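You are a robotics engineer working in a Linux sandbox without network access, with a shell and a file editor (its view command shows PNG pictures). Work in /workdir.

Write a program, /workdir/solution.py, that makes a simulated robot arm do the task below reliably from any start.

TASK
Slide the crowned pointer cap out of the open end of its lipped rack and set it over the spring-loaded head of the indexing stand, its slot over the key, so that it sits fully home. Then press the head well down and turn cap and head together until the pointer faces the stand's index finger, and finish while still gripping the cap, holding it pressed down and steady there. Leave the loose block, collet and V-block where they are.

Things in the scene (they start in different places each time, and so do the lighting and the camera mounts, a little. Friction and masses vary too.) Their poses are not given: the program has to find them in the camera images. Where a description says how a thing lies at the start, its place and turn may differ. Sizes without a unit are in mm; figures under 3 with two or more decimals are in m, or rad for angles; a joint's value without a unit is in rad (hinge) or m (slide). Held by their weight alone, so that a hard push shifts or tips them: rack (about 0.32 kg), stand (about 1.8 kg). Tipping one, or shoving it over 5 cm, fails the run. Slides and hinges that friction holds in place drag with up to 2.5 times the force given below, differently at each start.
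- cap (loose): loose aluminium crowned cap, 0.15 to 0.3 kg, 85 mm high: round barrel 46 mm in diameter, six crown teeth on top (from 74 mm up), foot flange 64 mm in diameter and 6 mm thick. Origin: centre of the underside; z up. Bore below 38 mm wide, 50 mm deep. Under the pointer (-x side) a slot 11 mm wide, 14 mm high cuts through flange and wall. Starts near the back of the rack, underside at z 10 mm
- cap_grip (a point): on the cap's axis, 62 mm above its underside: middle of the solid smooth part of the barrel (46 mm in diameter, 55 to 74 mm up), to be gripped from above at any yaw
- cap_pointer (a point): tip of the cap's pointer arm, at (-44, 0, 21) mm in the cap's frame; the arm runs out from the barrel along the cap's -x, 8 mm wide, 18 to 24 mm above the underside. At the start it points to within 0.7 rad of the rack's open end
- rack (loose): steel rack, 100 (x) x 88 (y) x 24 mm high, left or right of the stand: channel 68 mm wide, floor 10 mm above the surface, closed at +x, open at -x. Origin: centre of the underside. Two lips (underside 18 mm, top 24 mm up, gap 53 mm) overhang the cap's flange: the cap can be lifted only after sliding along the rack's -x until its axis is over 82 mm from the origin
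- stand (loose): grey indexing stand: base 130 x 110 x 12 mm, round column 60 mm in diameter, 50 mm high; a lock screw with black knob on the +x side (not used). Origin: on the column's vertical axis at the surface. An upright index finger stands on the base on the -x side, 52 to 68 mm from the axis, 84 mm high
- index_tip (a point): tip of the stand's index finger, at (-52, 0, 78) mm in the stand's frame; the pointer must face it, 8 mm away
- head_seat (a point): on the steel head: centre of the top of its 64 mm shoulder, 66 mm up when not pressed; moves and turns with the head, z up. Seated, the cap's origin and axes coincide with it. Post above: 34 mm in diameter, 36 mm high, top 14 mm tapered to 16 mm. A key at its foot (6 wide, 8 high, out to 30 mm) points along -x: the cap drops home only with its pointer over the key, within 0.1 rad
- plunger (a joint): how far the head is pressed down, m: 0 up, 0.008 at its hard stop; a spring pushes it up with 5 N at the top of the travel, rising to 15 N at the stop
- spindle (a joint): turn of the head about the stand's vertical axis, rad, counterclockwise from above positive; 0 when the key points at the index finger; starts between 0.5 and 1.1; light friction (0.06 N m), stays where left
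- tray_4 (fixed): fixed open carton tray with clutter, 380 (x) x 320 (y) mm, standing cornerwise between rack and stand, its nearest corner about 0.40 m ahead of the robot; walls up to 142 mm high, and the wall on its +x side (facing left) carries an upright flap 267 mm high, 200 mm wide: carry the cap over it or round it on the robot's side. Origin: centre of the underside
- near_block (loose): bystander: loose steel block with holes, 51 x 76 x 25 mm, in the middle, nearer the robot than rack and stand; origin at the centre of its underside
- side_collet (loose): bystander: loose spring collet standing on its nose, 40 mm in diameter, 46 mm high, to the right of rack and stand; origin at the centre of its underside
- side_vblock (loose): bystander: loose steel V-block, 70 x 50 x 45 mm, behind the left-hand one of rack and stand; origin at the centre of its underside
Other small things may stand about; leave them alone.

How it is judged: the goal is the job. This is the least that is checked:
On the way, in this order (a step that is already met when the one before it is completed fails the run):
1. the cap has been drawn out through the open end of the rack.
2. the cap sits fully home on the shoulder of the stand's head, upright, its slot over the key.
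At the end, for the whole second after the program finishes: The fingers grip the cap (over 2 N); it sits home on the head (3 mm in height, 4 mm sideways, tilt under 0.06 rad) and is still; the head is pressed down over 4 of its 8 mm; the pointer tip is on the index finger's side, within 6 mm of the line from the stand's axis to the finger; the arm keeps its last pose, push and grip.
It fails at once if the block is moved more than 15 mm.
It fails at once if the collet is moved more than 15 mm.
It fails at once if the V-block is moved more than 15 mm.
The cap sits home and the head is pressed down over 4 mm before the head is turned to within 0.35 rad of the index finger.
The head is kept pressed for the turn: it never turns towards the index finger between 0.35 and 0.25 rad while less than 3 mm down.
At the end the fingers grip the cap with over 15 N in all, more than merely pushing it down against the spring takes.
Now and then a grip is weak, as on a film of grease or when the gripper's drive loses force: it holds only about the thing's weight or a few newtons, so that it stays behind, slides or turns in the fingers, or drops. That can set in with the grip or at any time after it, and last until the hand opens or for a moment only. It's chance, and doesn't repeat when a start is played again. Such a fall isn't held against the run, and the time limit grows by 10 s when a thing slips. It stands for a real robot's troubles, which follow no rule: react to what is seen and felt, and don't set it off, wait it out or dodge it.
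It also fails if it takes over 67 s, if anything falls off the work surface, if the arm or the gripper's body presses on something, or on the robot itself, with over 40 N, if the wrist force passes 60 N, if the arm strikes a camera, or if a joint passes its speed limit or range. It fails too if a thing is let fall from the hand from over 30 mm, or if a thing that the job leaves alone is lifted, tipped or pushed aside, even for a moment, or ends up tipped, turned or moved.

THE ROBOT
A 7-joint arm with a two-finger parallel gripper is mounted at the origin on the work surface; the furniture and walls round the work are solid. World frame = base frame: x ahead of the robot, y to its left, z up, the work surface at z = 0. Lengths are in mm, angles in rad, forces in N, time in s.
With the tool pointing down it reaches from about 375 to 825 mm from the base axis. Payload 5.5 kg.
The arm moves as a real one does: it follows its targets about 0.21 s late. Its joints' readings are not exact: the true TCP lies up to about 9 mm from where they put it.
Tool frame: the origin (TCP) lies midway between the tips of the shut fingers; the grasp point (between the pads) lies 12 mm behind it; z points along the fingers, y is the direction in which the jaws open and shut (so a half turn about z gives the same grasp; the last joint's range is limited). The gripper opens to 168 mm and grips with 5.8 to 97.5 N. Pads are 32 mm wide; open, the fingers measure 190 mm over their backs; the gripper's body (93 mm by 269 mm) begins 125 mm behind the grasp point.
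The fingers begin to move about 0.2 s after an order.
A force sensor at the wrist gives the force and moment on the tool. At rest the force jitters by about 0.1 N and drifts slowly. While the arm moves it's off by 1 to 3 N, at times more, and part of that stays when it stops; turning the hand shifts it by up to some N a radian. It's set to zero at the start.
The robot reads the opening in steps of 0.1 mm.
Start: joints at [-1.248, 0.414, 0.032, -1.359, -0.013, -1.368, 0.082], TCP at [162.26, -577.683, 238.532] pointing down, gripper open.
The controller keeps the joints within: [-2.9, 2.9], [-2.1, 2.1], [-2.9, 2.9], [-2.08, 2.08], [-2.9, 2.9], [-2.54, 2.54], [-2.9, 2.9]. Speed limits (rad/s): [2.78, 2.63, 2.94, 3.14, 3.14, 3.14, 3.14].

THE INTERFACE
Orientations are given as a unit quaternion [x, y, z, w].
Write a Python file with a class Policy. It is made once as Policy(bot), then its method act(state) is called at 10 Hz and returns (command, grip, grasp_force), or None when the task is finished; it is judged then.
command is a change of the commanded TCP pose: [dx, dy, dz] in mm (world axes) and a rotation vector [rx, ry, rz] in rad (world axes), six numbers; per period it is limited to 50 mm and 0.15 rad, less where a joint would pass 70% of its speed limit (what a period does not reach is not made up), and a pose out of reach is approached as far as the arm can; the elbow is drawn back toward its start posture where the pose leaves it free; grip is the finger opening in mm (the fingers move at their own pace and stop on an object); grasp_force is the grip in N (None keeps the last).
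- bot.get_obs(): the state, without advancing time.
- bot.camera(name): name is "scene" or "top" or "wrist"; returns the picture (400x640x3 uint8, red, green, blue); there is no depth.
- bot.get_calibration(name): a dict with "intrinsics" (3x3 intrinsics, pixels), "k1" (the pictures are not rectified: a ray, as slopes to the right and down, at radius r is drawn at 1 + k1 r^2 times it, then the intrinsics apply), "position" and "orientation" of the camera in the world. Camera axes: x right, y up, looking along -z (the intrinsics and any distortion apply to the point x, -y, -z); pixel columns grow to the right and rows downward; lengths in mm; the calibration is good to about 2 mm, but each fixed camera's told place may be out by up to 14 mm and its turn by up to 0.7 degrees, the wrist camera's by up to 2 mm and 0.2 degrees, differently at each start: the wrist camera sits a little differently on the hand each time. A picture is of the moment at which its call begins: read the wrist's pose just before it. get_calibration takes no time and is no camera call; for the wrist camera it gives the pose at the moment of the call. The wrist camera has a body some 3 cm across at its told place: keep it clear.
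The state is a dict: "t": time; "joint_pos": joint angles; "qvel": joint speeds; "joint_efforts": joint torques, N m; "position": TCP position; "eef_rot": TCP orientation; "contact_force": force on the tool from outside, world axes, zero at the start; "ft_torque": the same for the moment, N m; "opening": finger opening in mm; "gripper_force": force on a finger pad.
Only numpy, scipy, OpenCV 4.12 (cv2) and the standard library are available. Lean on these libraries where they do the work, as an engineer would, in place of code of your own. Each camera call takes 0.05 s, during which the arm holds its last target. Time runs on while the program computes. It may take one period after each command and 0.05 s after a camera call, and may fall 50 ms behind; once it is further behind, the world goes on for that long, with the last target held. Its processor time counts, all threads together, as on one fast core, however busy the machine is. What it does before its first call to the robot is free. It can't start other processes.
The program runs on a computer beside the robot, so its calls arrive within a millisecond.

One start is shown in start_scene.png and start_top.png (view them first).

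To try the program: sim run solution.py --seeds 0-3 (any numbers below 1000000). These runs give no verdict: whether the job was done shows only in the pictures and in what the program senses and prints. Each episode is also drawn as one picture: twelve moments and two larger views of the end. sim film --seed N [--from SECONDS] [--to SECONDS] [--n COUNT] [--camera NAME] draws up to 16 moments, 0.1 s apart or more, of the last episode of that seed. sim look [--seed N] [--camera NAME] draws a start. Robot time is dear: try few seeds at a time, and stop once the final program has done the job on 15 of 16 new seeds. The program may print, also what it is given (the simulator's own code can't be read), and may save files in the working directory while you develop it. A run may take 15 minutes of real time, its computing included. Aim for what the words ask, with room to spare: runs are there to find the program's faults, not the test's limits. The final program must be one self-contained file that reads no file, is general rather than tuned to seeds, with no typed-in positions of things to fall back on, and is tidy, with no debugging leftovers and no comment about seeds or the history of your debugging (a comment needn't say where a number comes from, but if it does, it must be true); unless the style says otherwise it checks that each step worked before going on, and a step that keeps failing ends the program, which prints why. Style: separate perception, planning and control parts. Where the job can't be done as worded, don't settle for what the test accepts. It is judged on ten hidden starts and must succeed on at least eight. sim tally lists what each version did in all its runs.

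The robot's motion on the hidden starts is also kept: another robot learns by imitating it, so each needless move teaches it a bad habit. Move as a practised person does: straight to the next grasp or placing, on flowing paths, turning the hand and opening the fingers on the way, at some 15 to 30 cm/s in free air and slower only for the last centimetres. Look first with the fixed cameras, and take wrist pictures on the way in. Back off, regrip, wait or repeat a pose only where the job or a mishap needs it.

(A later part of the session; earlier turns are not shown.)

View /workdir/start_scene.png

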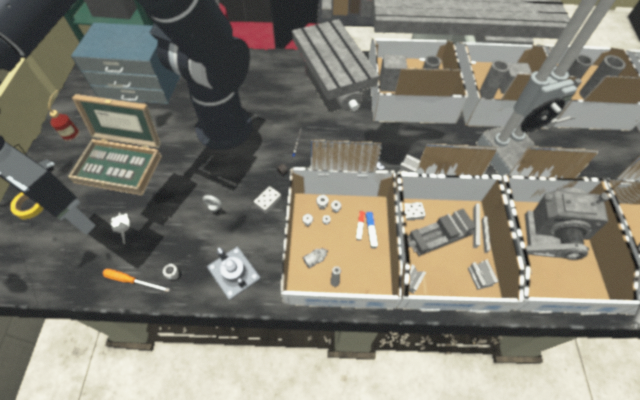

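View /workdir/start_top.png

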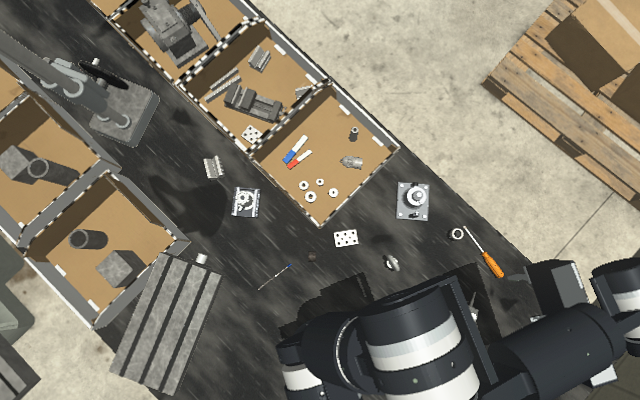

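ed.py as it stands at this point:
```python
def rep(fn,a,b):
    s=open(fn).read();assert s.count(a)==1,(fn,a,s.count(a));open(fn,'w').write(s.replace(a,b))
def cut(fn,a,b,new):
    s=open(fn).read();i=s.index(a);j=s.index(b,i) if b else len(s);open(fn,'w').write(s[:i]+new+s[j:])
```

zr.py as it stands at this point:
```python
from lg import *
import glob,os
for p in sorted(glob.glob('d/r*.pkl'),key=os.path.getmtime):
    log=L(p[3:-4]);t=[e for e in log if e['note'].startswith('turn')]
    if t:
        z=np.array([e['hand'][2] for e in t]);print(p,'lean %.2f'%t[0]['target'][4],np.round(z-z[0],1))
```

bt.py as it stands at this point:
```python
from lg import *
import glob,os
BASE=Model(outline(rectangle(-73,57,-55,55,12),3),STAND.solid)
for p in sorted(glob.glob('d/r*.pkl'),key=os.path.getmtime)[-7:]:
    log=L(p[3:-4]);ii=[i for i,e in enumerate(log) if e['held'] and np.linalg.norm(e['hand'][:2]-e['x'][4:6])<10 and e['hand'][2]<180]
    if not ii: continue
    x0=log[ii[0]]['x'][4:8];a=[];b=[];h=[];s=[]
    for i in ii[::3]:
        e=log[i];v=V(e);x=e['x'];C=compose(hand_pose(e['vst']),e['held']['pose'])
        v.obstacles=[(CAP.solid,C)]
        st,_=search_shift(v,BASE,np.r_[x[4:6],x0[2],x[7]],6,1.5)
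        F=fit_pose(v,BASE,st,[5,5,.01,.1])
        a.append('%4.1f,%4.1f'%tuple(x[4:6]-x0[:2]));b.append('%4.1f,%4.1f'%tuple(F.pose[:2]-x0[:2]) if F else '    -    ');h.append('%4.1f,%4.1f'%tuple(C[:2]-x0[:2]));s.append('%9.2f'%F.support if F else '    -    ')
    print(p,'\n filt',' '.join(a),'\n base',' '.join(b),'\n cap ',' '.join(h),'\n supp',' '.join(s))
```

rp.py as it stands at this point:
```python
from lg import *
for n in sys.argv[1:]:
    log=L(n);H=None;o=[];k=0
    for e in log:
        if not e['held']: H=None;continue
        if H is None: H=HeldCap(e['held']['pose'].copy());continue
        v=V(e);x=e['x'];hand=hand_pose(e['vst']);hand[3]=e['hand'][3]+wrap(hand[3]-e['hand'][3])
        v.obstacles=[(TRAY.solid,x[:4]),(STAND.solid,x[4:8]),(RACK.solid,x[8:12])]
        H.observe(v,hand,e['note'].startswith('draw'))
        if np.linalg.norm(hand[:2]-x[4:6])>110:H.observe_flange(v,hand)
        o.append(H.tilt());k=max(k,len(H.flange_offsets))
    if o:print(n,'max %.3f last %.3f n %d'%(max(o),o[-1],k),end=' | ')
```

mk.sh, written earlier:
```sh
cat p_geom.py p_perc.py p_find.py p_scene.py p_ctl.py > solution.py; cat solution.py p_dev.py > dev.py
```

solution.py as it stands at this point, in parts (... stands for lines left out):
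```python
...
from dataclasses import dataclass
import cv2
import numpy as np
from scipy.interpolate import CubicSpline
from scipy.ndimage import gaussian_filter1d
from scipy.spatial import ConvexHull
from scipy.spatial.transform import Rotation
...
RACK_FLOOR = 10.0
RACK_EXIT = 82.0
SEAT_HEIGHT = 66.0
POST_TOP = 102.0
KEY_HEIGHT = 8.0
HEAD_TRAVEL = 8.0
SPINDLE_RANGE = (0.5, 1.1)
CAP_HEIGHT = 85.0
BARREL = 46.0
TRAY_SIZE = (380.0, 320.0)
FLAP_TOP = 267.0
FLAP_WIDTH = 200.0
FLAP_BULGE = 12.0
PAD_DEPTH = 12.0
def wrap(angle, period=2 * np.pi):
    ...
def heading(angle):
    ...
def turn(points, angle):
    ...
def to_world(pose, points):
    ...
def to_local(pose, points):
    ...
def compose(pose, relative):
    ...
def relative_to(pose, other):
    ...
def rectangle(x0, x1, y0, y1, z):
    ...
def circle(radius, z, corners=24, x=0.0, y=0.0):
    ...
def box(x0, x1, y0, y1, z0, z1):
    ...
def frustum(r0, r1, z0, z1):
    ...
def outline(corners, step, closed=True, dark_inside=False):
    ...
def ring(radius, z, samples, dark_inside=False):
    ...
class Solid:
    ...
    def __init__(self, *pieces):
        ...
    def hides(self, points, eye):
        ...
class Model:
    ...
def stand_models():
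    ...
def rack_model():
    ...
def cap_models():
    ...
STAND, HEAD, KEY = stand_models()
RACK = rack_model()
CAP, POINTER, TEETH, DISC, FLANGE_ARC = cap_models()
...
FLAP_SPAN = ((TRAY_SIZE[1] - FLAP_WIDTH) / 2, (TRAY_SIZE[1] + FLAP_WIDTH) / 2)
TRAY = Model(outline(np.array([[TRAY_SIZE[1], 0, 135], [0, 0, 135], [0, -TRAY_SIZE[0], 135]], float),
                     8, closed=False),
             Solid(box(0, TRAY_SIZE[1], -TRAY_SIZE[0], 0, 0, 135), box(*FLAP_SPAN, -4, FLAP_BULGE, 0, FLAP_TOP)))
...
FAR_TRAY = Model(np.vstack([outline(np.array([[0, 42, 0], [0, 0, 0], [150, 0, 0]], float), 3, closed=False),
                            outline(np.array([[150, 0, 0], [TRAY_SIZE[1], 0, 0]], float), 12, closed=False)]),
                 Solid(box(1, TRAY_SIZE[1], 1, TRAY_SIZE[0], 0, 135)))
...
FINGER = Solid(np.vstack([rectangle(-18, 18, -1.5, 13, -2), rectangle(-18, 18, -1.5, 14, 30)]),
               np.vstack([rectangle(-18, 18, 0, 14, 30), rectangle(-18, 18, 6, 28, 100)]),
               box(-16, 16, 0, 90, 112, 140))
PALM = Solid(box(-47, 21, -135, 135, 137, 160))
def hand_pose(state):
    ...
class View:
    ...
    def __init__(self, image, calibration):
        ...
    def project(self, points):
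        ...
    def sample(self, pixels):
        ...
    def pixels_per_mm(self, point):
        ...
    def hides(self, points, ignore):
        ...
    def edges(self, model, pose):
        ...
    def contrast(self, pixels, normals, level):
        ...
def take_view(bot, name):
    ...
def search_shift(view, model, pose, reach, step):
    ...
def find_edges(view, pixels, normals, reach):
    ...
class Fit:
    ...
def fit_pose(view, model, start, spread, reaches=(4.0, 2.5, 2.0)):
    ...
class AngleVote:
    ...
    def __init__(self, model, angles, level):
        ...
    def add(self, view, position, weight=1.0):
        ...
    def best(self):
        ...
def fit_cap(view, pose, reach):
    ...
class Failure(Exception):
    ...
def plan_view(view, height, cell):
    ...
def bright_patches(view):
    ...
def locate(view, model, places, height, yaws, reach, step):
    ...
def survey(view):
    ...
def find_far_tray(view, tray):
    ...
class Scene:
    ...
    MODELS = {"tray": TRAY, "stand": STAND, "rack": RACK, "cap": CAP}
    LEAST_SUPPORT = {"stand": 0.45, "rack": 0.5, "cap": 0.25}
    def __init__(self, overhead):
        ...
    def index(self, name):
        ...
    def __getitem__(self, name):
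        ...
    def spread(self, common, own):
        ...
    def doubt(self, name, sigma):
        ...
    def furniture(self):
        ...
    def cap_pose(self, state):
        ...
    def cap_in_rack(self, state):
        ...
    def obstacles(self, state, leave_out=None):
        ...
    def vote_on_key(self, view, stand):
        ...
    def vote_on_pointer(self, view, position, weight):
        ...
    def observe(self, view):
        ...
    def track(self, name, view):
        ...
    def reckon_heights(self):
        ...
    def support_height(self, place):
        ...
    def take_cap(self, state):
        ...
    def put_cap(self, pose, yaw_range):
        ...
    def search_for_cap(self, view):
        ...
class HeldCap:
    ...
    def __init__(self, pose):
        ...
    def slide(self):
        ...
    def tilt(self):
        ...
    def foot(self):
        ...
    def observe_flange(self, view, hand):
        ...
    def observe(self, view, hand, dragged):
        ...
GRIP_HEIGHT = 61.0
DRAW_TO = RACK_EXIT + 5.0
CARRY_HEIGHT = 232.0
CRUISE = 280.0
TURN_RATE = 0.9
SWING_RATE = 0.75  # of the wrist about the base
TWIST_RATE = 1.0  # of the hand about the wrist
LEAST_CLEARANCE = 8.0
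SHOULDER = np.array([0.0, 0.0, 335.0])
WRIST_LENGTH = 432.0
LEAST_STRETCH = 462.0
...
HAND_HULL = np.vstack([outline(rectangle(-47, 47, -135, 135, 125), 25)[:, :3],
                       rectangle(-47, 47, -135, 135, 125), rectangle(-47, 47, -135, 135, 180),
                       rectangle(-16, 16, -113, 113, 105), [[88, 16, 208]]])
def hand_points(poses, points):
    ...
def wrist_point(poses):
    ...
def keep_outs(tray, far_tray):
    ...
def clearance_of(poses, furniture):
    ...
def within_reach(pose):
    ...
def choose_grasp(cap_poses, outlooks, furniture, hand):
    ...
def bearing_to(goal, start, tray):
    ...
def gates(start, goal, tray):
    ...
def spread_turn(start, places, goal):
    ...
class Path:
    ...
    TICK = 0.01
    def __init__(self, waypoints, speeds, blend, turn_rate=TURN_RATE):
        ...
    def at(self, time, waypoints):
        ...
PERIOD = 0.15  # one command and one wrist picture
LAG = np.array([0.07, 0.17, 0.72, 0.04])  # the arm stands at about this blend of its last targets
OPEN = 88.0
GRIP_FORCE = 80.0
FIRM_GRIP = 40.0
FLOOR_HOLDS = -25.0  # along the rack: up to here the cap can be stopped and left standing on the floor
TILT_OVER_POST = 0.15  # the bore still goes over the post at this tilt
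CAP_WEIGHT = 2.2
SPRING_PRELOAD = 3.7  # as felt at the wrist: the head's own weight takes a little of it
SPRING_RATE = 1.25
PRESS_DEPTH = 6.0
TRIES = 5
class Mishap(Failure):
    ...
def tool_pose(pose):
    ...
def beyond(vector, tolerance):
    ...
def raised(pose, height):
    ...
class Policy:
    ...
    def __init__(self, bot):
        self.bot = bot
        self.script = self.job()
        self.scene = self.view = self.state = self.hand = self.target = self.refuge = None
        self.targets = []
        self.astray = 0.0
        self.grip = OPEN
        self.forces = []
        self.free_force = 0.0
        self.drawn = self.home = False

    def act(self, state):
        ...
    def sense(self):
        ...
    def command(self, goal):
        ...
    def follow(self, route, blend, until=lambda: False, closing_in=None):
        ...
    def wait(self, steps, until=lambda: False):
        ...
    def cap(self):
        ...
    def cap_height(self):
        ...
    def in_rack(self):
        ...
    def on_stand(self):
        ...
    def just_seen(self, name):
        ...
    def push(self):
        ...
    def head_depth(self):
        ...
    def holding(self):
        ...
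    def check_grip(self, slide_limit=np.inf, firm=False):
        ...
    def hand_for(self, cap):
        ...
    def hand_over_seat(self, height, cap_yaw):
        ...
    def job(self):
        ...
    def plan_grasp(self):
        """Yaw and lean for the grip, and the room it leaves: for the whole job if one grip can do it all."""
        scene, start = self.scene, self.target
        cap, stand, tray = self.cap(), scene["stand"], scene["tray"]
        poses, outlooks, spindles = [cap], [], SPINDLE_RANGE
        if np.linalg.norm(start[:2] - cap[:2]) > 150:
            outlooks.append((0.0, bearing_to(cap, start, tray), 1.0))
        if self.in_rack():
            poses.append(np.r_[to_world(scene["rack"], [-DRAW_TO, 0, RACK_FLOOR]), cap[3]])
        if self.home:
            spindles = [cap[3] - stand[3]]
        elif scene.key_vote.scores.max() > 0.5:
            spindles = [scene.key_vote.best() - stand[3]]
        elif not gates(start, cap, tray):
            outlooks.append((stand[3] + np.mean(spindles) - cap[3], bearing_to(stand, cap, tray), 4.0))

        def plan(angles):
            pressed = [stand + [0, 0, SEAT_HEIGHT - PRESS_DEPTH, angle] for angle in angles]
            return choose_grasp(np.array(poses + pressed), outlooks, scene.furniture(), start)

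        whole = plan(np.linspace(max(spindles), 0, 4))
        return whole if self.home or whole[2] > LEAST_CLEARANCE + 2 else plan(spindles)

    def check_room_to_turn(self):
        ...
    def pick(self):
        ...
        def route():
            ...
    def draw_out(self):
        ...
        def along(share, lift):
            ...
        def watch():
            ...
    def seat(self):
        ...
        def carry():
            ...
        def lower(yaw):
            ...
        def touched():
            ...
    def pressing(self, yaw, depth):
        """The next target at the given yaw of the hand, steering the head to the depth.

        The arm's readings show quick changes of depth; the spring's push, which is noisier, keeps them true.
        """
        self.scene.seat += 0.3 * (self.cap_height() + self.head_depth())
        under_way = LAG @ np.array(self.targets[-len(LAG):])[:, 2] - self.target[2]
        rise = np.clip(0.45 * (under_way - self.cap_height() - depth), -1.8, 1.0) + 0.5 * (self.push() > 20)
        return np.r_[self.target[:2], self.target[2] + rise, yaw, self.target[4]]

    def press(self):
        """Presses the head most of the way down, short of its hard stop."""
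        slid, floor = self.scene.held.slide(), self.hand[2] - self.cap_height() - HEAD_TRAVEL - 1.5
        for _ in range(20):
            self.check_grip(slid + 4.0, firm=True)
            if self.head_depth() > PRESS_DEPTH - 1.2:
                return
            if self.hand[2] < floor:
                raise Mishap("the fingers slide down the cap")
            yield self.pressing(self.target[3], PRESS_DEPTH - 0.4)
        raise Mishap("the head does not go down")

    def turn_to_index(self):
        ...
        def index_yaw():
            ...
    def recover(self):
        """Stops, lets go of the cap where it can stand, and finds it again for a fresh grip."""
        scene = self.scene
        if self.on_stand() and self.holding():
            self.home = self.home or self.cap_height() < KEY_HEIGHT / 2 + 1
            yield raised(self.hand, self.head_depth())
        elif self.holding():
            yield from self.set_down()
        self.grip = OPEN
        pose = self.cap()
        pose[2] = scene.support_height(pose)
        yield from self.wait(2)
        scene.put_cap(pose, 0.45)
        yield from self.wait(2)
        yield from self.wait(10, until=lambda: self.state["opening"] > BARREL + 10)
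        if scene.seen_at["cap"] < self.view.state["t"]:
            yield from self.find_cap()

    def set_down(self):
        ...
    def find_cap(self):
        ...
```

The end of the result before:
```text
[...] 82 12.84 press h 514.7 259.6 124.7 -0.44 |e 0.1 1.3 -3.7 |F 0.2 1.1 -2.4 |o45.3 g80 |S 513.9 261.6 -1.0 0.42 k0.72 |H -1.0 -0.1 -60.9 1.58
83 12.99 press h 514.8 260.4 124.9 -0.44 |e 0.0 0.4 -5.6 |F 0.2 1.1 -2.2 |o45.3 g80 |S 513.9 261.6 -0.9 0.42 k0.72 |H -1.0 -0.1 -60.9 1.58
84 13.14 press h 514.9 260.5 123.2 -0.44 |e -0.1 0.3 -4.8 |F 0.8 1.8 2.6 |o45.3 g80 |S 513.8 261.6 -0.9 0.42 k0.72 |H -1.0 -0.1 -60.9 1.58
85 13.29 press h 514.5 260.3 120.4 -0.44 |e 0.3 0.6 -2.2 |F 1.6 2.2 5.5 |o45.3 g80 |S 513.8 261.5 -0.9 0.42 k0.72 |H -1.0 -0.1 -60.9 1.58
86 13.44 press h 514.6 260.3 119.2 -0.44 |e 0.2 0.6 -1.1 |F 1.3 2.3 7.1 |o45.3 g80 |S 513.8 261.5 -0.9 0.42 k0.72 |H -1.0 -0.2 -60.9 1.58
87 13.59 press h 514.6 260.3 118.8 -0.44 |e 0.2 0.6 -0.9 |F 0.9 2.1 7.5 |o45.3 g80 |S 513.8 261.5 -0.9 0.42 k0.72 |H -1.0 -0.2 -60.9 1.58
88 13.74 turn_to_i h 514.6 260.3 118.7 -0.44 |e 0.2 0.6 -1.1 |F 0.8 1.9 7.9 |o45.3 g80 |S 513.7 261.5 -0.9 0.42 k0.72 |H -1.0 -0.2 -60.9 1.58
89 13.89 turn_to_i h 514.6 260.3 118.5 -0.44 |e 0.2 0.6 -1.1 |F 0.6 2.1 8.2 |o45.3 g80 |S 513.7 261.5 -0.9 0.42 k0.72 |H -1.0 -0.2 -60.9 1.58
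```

```bash
cd /workdir; cat > e5.py <<'E'
from ed import *
C='p_ctl.py'
rep(C,'''            poses.append(np.r_[to_world(scene["rack"], [-DRAW_TO, 0, RACK_FLOOR]), cap[3]])
''','''            poses = list(np.linspace(cap, np.r_[to_world(scene["rack"], [-DRAW_TO, 0, RACK_FLOOR]), cap[3]], 5))
''')
rep(C,'''        self.scene.seat += 0.3 * (self.cap_height() + self.head_depth())
''','''        self.rest_height += 0.3 * (self.hand[2] + self.head_depth() - self.rest_height)
''')
rep(C,'''0.45 * (under_way - self.cap_height() - depth), -1.8, 1.0) + 0.5 * (self.push() > 20)
''','''0.45 * (self.rest_height - self.hand[2] + under_way - depth), -1.8, 1.0)
        rise += 0.5 * (self.push() > 20)
''')
rep(C,'''        slid, floor = self.scene.held.slide(), self.hand[2] - self.cap_height() - HEAD_TRAVEL - 1.5
''','''        self.rest_height = self.hand[2] - self.cap_height()
        slid, floor = self.scene.held.slide(), self.rest_height - HEAD_TRAVEL - 1.5
''')
rep(C,'''        self.free_force = 0.0
''','''        self.free_force = 0.0  # upward, with nothing touching the cap
        self.rest_height = 0.0  # of the hand, with the cap home and the head up
''')
rep(C,'''        self.grip = OPEN
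        pose = self.cap()
''','''        self.grip = OPEN
        pose, yaw_range = self.cap(), 0.15 if self.holding() else 0.45
''')
rep(C,'scene.put_cap(pose, 0.45)','scene.put_cap(pose, yaw_range)')
E
python3 e5.py; sh mk.sh; python3 -m pyflakes solution.py; awk 'length>120{print FNR": "length}' solution.py
cat > chk.sh <<'E'
ids=$(grep -o 'r[0-9]*.pkl' out.txt | tr -dc '0-9\n'); n=$(echo $ids | wc -w); python3 sm.py $ids; python3 zr.py | tail -$n; python3 bt.py | grep -v 'supp\|filt\|cap' | tail -$((2*n)); python3 rp.py $ids; echo; sim tally | tail -2
E
sim run dev.py --seeds 29,33,34,36,37,38 2>&1 | grep -v drawn | tee out.txt; sh chk.sh
```

View /workdir/a.png

```text
seed 29: ran (15.81 s, 0.31 s of it while the program computed)
  peaks (forces smoothed over 0.04 s; joint_speed as a share of its limit): {'wrist_N': 11.0, 'joint_speed': 0.32}
  printed:
    log d/r33836.pkl
seed 33: ran (15.05 s, 0.3 s of it while the program computed)
  peaks (forces smoothed over 0.04 s; joint_speed as a share of its limit): {'wrist_N': 11.0, 'joint_speed': 0.23}
  printed:
    log d/r33589.pkl
seed 34: ran (16.26 s, 0.31 s of it while the program computed)
  peaks (forces smoothed over 0.04 s; joint_speed as a share of its limit): {'wrist_N': 12.73, 'joint_speed': 0.34}
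  printed:
    log d/r32827.pkl
seed 36: ran (16.37 s, 0.28 s of it while the program computed)
  peaks (forces smoothed over 0.04 s; joint_speed as a share of its limit): {'wrist_N': 10.28, 'joint_speed': 0.38}
  printed:
    log d/r30681.pkl
seed 37: ran (13.86 s, 0.31 s of it while the program computed)
  peaks (forces smoothed over 0.04 s; joint_speed as a share of its limit): {'wrist_N': 10.37, 'joint_speed': 0.32}
  printed:
    log d/r34473.pkl
seed 38: ran (10.64 s, 0.54 s of it while the program computed)
  peaks (forces smoothed over 0.04 s; joint_speed as a share of its limit): {'wrist_N': 1.94, 'joint_speed': 0.2}
  printed:
    log d/r31938.pkl
    6.8 s: the hand does not get the cap in sight.
    Giving up: the cap is nowhere to be seen standing upright.
6 run
33836 rackmove 1.4 exit -87.6 dz[0.0 1.2] Fd 2 capviews 17 H0 -0.9 0.7 -62.2 0.96 Hend -0.6 0.1 -62.2 0.94 key 0.99 ks 5.0 push[9.1 12.0] end 11.8 clr 35 q4 -2.05 q7 1.2 ming 80 slid 0.5 cpu 33
33589 rackmove 0.6 exit -87.6 dz[-0.1 1.2] Fd 2 capviews 24 H0 0.5 -0.7 -61.0 -1.64 Hend 0.7 0.6 -61.0 -1.63 key 0.69 ks 1.7 push[9.9 11.8] end 10.9 clr 42 q4 -2.01 q7 1.9 ming 80 slid 0.4 cpu 27
32827 rackmove 1.8 exit -87.4 dz[0.0 1.3] Fd 7 capviews 9 H0 -0.9 0.4 -61.8 1.35 Hend -0.4 1.1 -61.8 1.35 key 0.61 ks 4.8 push[9.8 12.2] end 11.8 clr 17 q4 -2.03 q7 1.8 ming 80 slid 0.7 cpu 32
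30681 rackmove 1.3 exit -87.3 dz[0.0 1.1] Fd 6 capviews 17 H0 -0.6 0.7 -61.9 0.57 Hend -0.1 -0.2 -61.9 0.57 key 1.08 ks 5.3 push[9.4 11.9] end 11.0 clr 37 q4 -2.05 q7 1.5 ming 80 slid 0.5 cpu 32
34473 rackmove 0.6 exit -87.3 dz[0.0 1.1] Fd 10 capviews 13 H0 0.9 1.3 -60.9 0.83 Hend 0.6 0.6 -60.9 0.81 key 0.58 ks 2.3 push[10.4 12.2] end 11.6 clr 53 q4 -2.00 q7 1.9 ming 80 slid 0.3 cpu 29
31938 clr 67 q4 -2.03 q7 1.6 ming 0 slid 0.0 cpu 74
d/r32986.pkl lean 0.20 [ 0.  -0.2 -0.4 -0.6 -0.6 -0.7 -1.  -1.1 -1.1 -1.1 -1.2 -1.2 -1.3 -1.3 -1.3 -1.4 -1.5 -1.4]
d/r30681.pkl lean 0.00 [ 0.  -0.9 -1.5 -1.5 -1.2 -1.2 -1.5 -1.7 -1.9 -2.  -2.  -1.9 -1.9 -1.9 -2. ]
d/r32827.pkl lean -0.05 [ 0.  -0.8 -1.4 -1.5 -1.5 -1.9 -2.2 -2.2 -2.  -1.9 -1.8 -1.7 -1.8 -1.8 -1.8 -1.8]
d/r33836.pkl lean 0.00 [ 0.  -1.  -1.4 -1.3 -0.7 -0.1 -0.6 -1.1 -1.4 -1.4 -1.5 -1.4 -1.4 -1.5]
d/r34473.pkl lean 0.00 [ 0.  -0.2 -0.4 -0.5 -0.6 -0.7 -0.8 -0.8 -0.9 -0.9 -0.9]
d/r33589.pkl lean 0.00 [ 0.  -0.2 -0.4 -0.5 -0.5 -0.6 -0.8 -1.  -1.2 -1.3 -1.2 -1.1]
d/r32986.pkl 
 base -0.2, 0.0 -0.6, 0.1 -0.7, 0.1 -0.8, 0.1 -1.6,-0.3 -1.7,-0.3 -1.7,-0.4 -1.7,-0.3 -1.6,-0.2 -1.3,-0.1 -1.0,-0.1 -0.5,-0.1 -0.4,-0.1 
d/r30681.pkl 
 base -0.2,-0.1 -0.4, 0.2 -0.4, 0.3 -0.3, 0.3 -0.4, 0.3 -0.4, 0.4 -0.6, 0.5 -0.7, 0.7 -0.8, 0.6 
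d/r32827.pkl 
 base -0.4,-0.1 -0.4, 0.3 -0.4, 0.4 -0.4, 0.5 -0.4, 0.6 -0.4, 0.6 -0.2, 0.8  0.2, 1.0  0.6, 0.6  0.7, 0.8 
d/r33836.pkl 
 base -0.7, 0.7 -0.7, 0.8 -0.6, 0.9 -0.5, 1.0 -0.4, 1.0 -0.7, 1.5 -0.4, 2.1 -0.1, 2.3  0.3, 2.0 
d/r34473.pkl 
 base -0.2, 0.3 -0.6, 0.4 -0.6, 0.4 -0.7, 0.4 -0.8, 0.4 -0.8, 0.4 -0.8, 0.4 -0.4, 0.4 -0.1, 0.3 
d/r33589.pkl 
 base -0.1,-0.1 -0.6,-0.1 -0.8,-0.1 -0.8,-0.1 -0.9,-0.1 -0.9,-0.1 -0.7,-0.0 -0.5, 0.5 -0.1, 1.1 
33836 max 0.000 last 0.000 n 29 | 33589 max 0.000 last 0.000 n 29 | 32827 max 0.000 last 0.000 n 26 | 30681 max 0.000 last 0.000 n 32 | 34473 max 0.000 last 0.000 n 29 | 
version 22, dev.py: 6 runs, on seeds 29,33-34,36-38; peak wrist force 13 N, highest fall 0 mm, largest shift of a thing to be left alone 0 mm
The program as it stands hasn't run.
```

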